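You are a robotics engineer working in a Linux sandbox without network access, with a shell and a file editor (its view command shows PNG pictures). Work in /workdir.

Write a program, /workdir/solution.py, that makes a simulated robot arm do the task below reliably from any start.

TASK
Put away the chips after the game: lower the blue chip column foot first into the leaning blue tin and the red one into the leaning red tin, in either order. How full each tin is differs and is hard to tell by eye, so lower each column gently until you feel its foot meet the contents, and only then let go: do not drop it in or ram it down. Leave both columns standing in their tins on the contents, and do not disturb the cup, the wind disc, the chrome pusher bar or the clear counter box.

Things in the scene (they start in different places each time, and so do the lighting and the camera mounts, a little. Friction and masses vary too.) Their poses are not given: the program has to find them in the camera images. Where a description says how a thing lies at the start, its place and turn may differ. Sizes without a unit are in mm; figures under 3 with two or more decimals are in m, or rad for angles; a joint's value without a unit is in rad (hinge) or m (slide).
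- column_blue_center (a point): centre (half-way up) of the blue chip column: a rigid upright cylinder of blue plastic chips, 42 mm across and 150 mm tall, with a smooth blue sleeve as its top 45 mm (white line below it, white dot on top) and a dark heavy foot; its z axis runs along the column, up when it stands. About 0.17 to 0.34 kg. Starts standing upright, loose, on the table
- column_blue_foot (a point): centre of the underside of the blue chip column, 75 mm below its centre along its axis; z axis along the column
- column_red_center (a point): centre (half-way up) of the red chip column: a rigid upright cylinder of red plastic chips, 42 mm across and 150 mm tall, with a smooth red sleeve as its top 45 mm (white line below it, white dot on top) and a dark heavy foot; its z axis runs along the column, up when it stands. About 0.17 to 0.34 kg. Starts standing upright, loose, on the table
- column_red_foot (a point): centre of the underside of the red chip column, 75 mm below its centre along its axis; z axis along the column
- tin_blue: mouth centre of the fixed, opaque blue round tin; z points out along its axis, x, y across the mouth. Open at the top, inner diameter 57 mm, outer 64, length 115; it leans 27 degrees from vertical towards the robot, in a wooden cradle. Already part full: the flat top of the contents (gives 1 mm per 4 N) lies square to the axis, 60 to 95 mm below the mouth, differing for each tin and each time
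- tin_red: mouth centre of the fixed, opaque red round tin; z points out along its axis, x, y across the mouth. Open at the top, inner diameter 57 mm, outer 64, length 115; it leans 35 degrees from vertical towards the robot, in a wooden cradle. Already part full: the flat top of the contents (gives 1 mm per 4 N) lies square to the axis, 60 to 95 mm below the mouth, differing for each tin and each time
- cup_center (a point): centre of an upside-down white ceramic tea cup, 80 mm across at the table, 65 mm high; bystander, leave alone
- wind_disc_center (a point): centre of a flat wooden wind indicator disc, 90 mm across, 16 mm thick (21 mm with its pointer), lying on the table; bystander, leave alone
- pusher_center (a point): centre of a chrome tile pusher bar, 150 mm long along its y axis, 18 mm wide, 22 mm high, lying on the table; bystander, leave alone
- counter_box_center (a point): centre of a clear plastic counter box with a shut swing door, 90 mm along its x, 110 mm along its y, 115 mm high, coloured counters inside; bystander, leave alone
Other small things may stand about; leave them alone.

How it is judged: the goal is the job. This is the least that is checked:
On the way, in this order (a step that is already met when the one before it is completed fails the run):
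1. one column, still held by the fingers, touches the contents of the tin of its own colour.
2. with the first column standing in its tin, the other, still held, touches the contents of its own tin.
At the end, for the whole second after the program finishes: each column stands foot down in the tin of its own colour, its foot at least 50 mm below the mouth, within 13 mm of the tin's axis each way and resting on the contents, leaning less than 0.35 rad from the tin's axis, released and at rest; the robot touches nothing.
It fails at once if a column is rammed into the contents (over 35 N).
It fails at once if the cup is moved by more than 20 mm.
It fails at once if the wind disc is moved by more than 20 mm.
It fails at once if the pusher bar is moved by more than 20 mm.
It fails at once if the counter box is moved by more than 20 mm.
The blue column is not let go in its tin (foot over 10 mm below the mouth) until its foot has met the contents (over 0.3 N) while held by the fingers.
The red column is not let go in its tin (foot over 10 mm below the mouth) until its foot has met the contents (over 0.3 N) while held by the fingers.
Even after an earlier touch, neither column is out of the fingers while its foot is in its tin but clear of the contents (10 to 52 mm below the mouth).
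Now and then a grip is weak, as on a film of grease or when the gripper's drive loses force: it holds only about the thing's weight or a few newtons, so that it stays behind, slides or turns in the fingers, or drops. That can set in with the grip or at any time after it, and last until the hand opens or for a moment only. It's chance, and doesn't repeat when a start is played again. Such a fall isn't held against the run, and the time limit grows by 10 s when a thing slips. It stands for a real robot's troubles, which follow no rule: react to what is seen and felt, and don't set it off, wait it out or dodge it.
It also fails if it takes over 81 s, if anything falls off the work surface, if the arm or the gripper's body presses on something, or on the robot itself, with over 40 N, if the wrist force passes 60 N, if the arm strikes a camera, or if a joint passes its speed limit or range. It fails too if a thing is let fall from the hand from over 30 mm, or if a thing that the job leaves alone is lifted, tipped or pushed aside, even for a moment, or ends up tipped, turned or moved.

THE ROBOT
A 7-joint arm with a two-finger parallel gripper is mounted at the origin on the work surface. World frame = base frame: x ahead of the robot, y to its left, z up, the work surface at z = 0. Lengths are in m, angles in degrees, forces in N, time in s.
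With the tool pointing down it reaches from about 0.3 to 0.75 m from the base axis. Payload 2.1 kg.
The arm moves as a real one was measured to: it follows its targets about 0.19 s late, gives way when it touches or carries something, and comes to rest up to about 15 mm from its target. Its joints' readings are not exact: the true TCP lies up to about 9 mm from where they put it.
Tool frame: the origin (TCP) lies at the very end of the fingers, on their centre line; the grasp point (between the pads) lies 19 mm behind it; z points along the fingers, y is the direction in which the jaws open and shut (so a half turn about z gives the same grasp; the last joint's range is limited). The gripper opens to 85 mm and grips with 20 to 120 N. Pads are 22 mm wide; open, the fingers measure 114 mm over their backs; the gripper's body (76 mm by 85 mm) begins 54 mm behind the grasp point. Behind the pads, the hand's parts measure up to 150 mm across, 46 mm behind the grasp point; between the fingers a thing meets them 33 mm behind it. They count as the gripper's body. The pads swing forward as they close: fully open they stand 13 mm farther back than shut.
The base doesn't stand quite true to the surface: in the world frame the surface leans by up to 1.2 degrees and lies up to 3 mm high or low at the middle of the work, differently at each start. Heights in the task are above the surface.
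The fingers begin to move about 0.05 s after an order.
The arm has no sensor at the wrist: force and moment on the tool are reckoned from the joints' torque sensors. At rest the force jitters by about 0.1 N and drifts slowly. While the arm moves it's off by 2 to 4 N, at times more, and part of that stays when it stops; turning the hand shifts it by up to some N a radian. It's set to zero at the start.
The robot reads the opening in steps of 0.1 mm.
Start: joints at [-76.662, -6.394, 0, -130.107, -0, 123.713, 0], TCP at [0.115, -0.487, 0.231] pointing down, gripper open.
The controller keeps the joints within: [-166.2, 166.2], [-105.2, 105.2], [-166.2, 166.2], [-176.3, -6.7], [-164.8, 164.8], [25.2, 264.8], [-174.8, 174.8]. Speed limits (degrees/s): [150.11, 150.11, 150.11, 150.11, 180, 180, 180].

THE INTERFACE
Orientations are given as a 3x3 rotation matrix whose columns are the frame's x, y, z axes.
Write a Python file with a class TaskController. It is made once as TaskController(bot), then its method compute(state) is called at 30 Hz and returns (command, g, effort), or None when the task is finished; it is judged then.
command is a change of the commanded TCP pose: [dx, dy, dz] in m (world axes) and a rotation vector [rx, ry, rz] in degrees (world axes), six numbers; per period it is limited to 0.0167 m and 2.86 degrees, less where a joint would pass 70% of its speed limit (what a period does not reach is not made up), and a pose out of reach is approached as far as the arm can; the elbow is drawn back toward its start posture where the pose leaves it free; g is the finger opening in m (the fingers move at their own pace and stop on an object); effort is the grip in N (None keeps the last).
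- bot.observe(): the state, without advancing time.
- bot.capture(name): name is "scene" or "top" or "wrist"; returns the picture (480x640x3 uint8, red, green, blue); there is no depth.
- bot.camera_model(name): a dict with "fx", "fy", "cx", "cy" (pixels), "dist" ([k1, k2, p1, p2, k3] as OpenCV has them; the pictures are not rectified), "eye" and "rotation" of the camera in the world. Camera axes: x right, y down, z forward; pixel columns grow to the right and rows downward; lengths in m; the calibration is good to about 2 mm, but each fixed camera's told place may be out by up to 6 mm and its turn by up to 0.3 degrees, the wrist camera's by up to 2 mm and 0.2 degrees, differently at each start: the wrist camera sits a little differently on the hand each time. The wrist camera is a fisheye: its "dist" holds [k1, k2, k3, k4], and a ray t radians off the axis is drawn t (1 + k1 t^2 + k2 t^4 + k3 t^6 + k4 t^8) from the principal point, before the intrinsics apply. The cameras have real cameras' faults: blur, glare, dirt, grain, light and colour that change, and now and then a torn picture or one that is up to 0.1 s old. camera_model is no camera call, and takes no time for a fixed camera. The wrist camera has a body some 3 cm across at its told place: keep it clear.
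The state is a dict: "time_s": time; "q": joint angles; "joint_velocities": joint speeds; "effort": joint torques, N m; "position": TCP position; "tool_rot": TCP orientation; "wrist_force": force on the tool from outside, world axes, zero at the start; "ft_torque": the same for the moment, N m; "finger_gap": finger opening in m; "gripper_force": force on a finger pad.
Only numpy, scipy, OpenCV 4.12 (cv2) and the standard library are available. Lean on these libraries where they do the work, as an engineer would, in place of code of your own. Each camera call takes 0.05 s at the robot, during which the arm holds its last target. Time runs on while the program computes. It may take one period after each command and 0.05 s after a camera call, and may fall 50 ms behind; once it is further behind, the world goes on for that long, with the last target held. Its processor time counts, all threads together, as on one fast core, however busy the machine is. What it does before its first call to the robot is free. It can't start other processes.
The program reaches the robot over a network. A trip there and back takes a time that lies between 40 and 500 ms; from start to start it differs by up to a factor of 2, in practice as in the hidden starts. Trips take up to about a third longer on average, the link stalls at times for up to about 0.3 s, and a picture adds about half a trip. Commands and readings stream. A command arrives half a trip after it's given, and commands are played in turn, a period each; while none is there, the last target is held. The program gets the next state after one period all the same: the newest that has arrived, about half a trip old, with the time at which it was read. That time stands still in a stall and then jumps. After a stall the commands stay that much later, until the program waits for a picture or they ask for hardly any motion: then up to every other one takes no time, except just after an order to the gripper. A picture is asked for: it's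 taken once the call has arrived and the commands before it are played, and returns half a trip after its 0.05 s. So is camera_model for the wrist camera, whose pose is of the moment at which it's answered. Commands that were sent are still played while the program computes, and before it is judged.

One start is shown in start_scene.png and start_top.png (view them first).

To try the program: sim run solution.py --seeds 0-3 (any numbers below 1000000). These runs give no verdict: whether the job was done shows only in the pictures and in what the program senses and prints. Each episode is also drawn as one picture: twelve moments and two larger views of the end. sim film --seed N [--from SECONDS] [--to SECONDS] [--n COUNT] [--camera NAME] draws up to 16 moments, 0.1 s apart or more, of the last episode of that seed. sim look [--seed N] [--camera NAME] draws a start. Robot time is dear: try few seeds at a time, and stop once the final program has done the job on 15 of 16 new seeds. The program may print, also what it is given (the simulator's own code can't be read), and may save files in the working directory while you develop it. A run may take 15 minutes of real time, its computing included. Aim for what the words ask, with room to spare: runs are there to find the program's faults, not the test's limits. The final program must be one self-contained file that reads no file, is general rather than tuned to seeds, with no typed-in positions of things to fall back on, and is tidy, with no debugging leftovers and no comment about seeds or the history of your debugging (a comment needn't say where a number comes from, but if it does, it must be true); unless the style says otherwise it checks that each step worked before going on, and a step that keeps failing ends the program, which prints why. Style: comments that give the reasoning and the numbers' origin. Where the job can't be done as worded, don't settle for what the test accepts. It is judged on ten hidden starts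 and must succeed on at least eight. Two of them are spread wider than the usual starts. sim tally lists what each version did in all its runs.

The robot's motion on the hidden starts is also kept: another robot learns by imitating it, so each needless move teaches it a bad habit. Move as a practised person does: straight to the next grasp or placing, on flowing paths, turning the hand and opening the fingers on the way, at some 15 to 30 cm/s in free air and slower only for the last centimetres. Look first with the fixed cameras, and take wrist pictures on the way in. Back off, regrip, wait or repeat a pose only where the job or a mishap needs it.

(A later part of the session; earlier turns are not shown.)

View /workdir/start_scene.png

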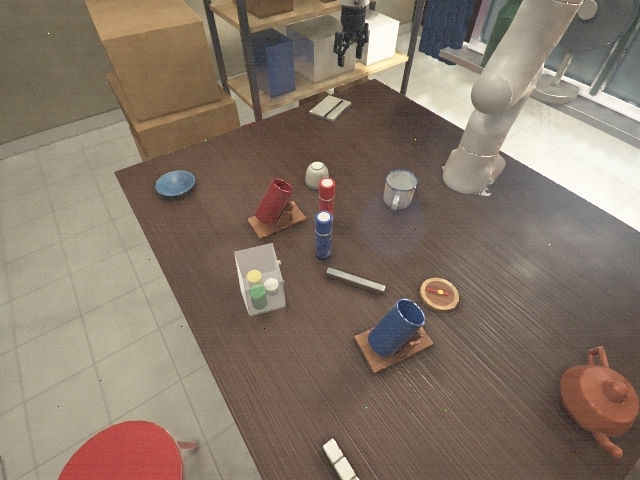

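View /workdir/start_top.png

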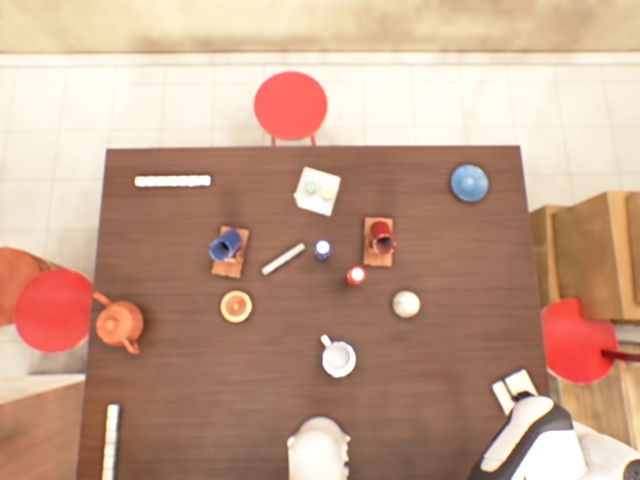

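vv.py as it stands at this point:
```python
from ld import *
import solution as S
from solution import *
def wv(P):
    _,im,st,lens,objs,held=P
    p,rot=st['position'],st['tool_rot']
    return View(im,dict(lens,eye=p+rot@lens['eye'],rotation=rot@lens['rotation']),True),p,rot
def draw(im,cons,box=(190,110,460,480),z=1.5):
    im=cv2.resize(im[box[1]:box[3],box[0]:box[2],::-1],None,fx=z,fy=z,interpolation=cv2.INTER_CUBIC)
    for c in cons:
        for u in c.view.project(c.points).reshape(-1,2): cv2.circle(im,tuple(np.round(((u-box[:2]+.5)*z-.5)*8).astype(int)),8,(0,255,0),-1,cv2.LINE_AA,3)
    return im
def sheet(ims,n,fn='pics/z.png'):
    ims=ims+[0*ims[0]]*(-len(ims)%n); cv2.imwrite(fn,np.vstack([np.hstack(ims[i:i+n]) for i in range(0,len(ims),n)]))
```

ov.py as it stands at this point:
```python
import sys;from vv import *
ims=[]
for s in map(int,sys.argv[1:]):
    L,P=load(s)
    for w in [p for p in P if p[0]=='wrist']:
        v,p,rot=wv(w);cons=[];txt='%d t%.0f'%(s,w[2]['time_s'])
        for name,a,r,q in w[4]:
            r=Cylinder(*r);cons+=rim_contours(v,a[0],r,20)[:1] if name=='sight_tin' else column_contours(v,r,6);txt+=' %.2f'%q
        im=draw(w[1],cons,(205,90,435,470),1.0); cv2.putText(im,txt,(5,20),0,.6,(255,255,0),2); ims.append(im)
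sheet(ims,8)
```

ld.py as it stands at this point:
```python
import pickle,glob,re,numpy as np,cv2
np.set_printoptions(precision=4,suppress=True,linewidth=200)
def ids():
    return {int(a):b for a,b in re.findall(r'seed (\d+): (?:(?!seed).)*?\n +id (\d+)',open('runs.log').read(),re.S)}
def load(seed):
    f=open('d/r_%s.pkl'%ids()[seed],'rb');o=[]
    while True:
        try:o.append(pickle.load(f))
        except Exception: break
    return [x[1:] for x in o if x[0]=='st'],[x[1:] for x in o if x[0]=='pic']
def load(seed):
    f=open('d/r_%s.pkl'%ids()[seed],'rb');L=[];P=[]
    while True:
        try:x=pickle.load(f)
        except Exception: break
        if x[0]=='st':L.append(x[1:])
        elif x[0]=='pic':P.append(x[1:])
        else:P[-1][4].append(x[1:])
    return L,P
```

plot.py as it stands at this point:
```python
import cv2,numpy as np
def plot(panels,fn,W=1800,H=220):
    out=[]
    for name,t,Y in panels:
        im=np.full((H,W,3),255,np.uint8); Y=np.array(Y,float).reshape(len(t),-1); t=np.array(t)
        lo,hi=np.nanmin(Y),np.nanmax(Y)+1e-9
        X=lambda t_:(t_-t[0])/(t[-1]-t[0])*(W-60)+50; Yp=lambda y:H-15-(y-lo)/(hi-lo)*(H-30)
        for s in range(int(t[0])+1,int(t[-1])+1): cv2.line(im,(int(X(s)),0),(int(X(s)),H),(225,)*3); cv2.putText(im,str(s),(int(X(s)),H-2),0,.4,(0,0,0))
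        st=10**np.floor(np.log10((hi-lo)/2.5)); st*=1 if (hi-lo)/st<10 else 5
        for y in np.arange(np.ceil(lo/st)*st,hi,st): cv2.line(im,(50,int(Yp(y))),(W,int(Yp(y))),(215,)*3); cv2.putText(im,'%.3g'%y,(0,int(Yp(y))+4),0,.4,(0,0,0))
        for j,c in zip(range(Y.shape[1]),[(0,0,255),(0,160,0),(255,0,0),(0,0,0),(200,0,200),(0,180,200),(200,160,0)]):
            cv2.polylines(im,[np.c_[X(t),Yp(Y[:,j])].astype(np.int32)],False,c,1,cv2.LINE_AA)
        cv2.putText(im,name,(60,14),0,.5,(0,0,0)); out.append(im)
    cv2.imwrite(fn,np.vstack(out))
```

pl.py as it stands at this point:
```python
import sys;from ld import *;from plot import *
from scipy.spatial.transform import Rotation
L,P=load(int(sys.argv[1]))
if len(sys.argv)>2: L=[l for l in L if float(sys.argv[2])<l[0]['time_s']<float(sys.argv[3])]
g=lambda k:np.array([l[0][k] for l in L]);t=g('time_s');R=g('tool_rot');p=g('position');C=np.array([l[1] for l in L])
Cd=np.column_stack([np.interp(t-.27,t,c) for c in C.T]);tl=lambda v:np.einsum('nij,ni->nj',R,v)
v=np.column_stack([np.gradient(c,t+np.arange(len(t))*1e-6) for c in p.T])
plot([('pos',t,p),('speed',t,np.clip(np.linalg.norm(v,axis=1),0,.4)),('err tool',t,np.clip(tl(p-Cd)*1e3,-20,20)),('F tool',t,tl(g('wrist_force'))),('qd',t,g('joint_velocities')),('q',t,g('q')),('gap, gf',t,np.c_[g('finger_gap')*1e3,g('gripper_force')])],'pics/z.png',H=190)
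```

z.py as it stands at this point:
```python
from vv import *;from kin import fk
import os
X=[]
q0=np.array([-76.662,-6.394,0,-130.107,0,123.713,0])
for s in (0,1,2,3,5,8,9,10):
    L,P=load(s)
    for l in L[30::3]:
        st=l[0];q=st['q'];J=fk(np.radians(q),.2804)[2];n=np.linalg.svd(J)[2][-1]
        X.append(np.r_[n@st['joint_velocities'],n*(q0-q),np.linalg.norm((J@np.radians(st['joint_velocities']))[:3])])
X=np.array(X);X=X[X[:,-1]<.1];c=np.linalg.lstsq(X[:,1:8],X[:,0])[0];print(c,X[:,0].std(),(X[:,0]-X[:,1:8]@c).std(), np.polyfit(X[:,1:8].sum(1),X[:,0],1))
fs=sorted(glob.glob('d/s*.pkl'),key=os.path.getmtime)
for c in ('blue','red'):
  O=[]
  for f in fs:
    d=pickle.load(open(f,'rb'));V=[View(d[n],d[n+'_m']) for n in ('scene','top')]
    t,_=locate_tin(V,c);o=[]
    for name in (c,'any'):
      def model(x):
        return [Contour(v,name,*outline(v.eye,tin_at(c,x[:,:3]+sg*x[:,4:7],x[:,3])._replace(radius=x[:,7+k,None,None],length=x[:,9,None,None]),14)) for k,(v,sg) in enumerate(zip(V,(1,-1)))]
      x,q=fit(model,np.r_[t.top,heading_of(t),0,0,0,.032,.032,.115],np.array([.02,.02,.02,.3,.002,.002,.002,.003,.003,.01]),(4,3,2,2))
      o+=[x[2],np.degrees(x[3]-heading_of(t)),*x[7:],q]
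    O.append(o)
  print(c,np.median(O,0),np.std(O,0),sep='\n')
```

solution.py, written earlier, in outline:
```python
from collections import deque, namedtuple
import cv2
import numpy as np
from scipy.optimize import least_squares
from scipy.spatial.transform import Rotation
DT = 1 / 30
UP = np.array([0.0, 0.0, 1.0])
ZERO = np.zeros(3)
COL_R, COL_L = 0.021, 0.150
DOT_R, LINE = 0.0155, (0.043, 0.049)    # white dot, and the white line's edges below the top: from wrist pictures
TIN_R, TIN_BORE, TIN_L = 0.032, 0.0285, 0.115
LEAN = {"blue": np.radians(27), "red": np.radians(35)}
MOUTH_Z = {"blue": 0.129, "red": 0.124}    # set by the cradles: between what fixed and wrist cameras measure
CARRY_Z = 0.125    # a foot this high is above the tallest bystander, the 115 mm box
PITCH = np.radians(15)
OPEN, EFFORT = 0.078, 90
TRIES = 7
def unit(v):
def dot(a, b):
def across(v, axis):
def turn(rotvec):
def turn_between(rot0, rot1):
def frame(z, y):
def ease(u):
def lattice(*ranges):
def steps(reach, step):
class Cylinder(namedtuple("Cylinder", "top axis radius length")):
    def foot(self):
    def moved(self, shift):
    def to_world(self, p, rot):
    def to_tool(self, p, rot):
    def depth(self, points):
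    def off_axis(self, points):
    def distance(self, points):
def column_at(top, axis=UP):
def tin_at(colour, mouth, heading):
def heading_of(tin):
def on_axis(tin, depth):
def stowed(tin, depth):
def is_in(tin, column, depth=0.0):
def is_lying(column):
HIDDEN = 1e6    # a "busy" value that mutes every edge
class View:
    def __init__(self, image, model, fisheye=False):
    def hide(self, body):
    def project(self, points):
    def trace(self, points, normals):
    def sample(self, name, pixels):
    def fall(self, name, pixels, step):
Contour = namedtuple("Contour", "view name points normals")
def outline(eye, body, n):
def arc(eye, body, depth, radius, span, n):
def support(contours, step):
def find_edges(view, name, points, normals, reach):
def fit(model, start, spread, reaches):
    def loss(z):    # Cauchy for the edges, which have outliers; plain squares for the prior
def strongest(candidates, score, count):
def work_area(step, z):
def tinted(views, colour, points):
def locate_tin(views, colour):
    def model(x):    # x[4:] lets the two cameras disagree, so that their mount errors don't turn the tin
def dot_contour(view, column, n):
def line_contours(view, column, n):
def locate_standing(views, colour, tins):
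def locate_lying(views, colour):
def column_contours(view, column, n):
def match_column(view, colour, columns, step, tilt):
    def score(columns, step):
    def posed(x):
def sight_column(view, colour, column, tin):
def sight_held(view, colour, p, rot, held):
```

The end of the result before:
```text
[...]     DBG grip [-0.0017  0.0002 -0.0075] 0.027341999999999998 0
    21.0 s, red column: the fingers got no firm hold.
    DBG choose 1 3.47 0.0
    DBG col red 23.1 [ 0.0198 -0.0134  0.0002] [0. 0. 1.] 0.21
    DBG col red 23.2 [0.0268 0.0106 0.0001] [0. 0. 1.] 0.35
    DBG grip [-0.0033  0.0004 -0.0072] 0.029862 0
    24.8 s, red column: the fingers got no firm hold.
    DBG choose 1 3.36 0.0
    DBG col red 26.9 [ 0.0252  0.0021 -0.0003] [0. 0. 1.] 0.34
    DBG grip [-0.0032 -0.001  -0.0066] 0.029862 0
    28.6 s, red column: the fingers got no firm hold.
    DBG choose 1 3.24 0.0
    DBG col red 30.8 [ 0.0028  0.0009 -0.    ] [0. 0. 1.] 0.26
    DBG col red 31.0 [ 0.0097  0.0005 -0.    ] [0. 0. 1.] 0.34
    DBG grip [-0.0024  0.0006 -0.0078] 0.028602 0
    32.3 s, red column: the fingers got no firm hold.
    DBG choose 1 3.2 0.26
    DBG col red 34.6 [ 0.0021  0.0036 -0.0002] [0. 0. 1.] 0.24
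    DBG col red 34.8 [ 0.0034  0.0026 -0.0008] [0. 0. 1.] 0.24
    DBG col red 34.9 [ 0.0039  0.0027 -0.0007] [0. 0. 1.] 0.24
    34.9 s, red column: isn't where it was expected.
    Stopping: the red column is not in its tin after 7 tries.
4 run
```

```bash
cd /workdir; cat > ov.py <<'E'
import sys;from vv import *
ims=[]
for a_ in sys.argv[1:]:
    s,*sel=a_.split(':');L,P=load(int(s));W=[p for p in P if p[0]=='wrist']
    for w in ([W[int(i)] for i in sel[0].split(',')] if sel else W):
        v,p,rot=wv(w);cons=[];txt='%s t%.0f'%(s,w[2]['time_s'])
        for name,a,r,q in w[4]:
            r=Cylinder(*r);cons+=rim_contours(v,a[0],r,20)[:1] if name=='sight_tin' else column_contours(v,r,6);txt+=' %.2f'%q
        im=draw(w[1],cons,(215,160,425,480),1.45); cv2.putText(im,txt,(5,20),0,.6,(255,255,0),2); ims.append(im)
sheet(ims,6)
E
python3 ov.py 4:0,1,2,3,5,6 5:0,1 6:0,1,3,5 7:0,1,2,3,4,5; sim film --seed 7 --from 5 --to 15 --n 12
```

View /workdir/pics/z.png

```text
picture: /workdir/pics/part_0_7.png
```

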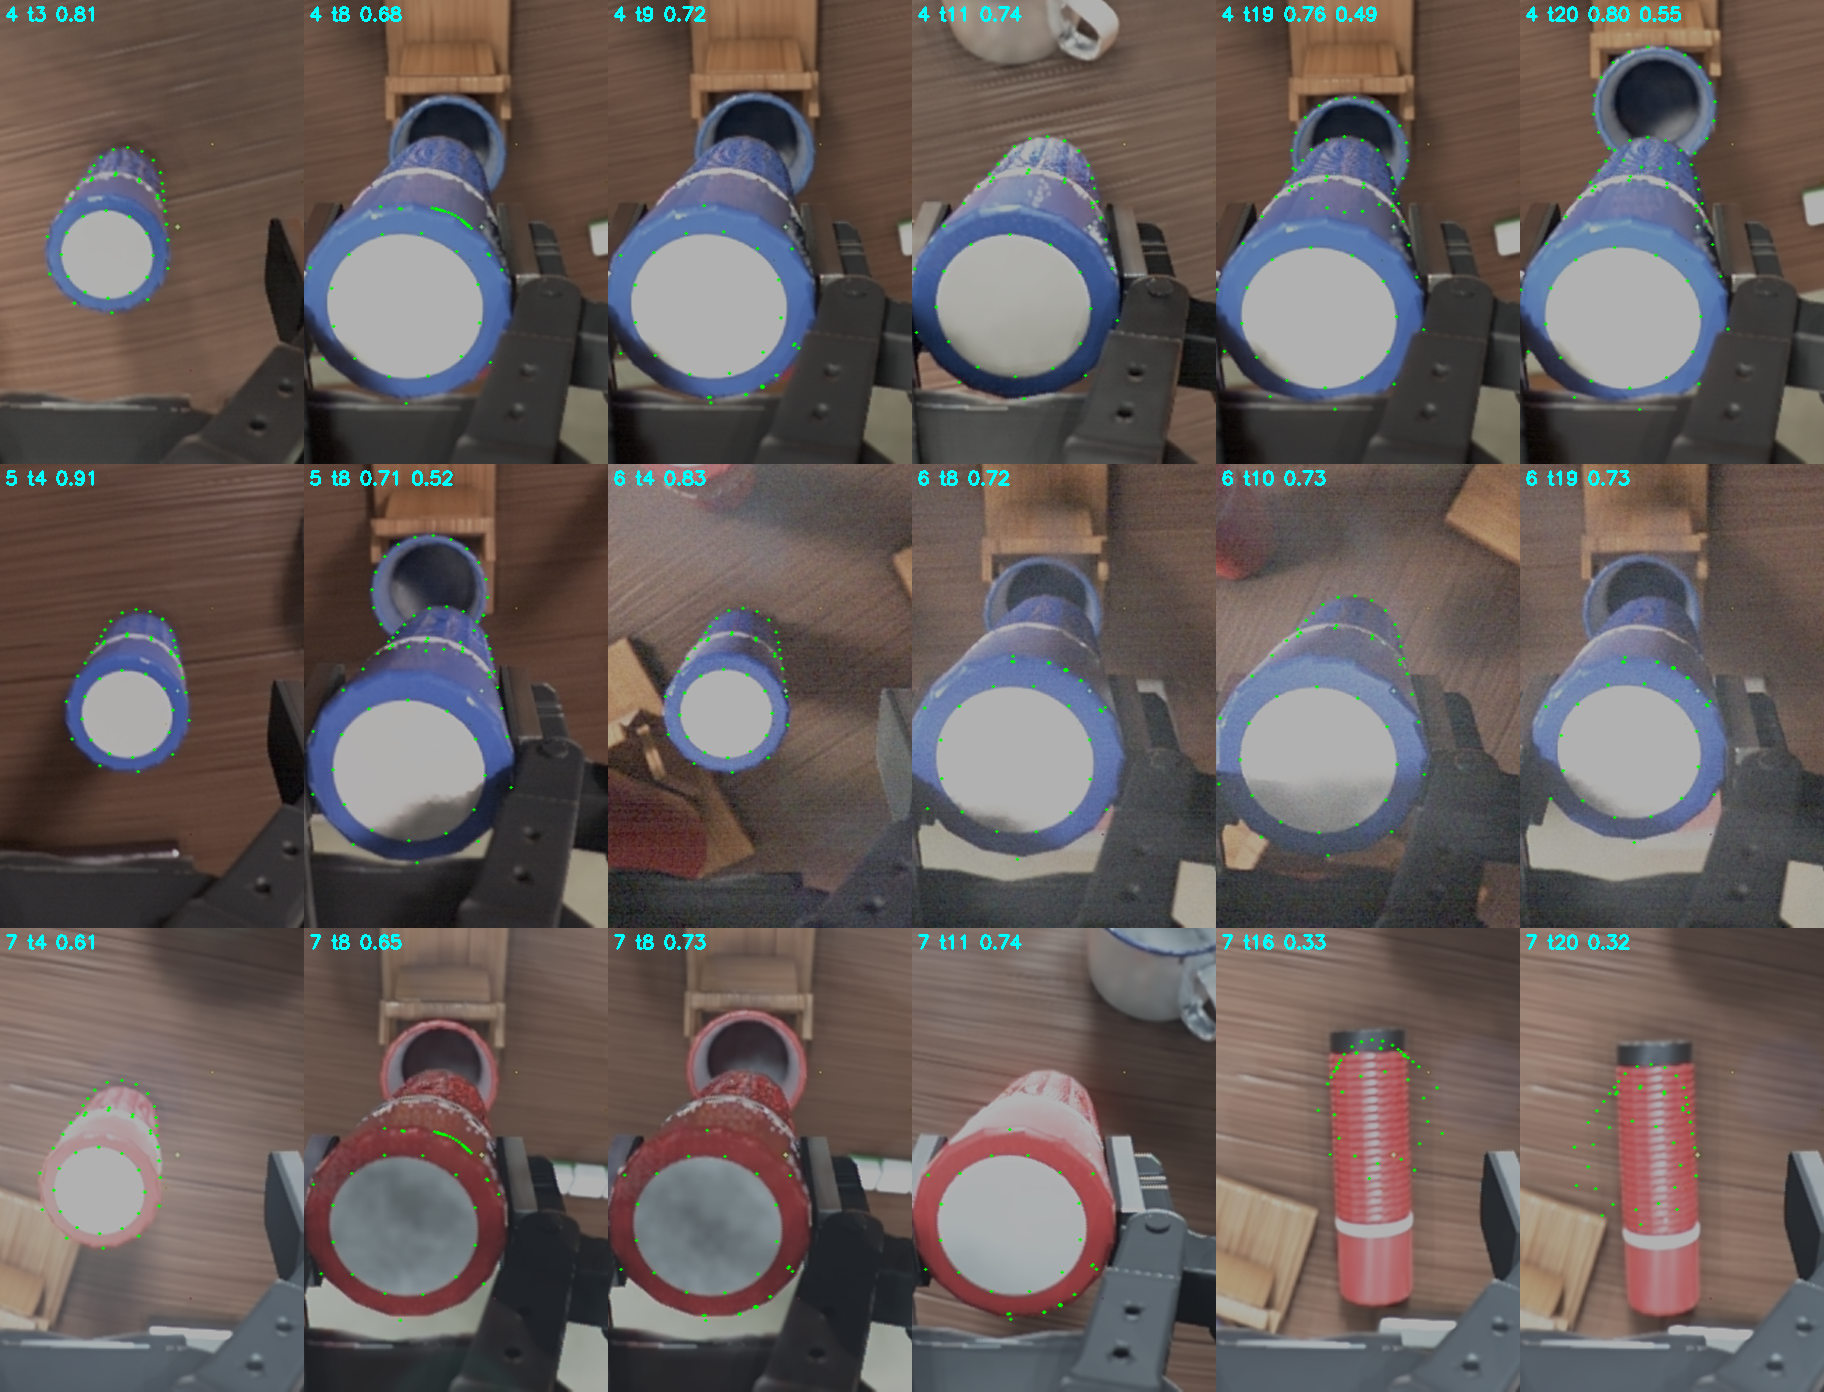

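```bash
cd /workdir; cat > pl.py <<'E'
import sys;from ld import *;from plot import *
L,P=load(int(sys.argv[1]))
if len(sys.argv)>2: L=[l for l in L if float(sys.argv[2])<l[0]['time_s']<float(sys.argv[3])]
g=lambda k:np.array([l[0][k] for l in L]);t=g('time_s');R=g('tool_rot');p=g('position');C=np.array([l[1] for l in L])
Cd=np.column_stack([np.interp(t-.27,t,c) for c in C.T]);tl=lambda v:np.einsum('nij,ni->nj',R,v)
v=np.column_stack([np.gradient(c,t+np.arange(len(t))*1e-6) for c in p.T])
plot([('pos',t,p),('speed',t,np.clip(np.linalg.norm(v,axis=1),0,.4)),('err',t,np.clip((p-Cd)*1e3,-15,15)),('trim',t,np.array([l[4][:3] for l in L])*1e3),('lead',t,np.array([l[5][:3] for l in L])*1e3),('F tool',t,tl(g('wrist_force'))),('gap, gf',t,np.c_[g('finger_gap')*1e3,g('gripper_force')])],'pics/z.png',H=170)
E
python3 pl.py 6 0 20; cat > z.py <<'E'
from vv import *
import solution as S
O=[]
def files():
    for d,seeds in (('d0',(1,2,3,9,10)),):
        for s in seeds:
            f=open('%s/r_%s.pkl'%(d,ids()[s]),'rb')
            while True:
                try:x=pickle.load(f)
                except Exception: break
                if x[0]=='pic' and x[1]=='wrist' and x[6]: yield x[1:],grip_of(0)
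    for s,I in ((4,(3,5,6)),(5,(1,2)),(6,(3,))):
        W=[p for p in load(s)[1] if p[0]=='wrist']
        for i in I: yield W[i],None
    for i in (4,5): yield [p for p in load(7)[1] if p[0]=='wrist'][i],'lie'
for w,g in files():
    v,p,rot=wv(w)
    if g=='lie':
        best=max((sight_column(v,'red',column_at(np.r_[p[:2]+[dx,0],.021],unit(np.r_[rot[:2,0],0])),tin_at('red',ZERO,np.array(0.))) for dx in (-.02,.02,.05)),key=lambda r:r[1]);c=best[0];print(best)
    elif g: c=sight_held(v,'blue',p,rot,g)[0]
    else: c=Cylinder(*w[4][0][2])
    sw=np.linalg.svd(c.axis[None])[2][1:];o=[]
    for r in (.021,.022,.023):
        def con(x):
            col=column_at(x[...,:3],unit(c.axis+x[...,3:5]@sw)); e=lambda k:x[...,k,None,None]
            A=[arc(v.eye,col,e(k),r,45,12)[0] for k in (5,6)]
            return [Contour(v,'any',*outline(v.eye,col._replace(radius=e(7)),16)),dot_contour(v,col,32)]+[Contour(v,'white',a,s*col.axis[...,None,:]+0*a) for a,s in zip(A,(1,-1))]
        x,q=fit(con,np.r_[c.top,0,0,.043,.049,.021],np.array([.005]*3+[.03]*2+[.01]*2+[.001]),(3,3,2,2));o+=[x[5:7]*1e3]
    print(np.round(o,1).ravel(),x[7].round(4))
E
python3 z.py
```

View /workdir/pics/z.png

```text
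[44.8 49.8 42.3 47.1 39.7 44.6] 0.0213
[43.3 50.4 40.7 47.3 38.1 44.5] 0.0211
[45.2 52.2 42.  49.  39.2 45.8] 0.021
[45.  51.6 42.2 48.7 39.4 45.3] 0.0212
[44.6 51.1 41.1 47.7 37.3 43.6] 0.0211
[44.7 51.1 41.8 48.1 39.2 45.3] 0.0212
[45.4 52.  42.1 48.7 39.4 46. ] 0.0215
[46.3 52.8 43.5 50.2 40.8 47.4] 0.0216
[45.2 50.  42.8 47.3 40.  44.5] 0.0211
[43.1 50.5 40.3 47.5 37.8 44.6] 0.021
[42.9 55.4 34.8 47.2 53.4 38.6] 0.0211
[44.3 54.1 36.4 46.9 55.9 40.2] 0.0214
[43.9 54.8 36.  47.6 56.9 40.4] 0.0213
[44.2 55.5 36.2 47.2 59.5 39.3] 0.021
[44.4 55.4 36.1 47.2 45.5 39.4] 0.021
[48.2 60.  39.8 51.  55.  41.8] 0.0216
(Cylinder(top=array([ 0.3499, -0.1031,  0.0216]), axis=array([-0.9713, -0.2379,  0.0054]), radius=0.021, length=0.15), np.float32(0.459056))
[40.8 49.4 40.8 49.3 40.9 49.2] 0.0206
(Cylinder(top=array([ 0.3498, -0.1019,  0.0208]), axis=array([-0.9728, -0.2316,  0.0055]), radius=0.021, length=0.15), np.float32(0.43932337))
[45.7 48.6 45.6 48.5 45.6 48.4] 0.0206
```

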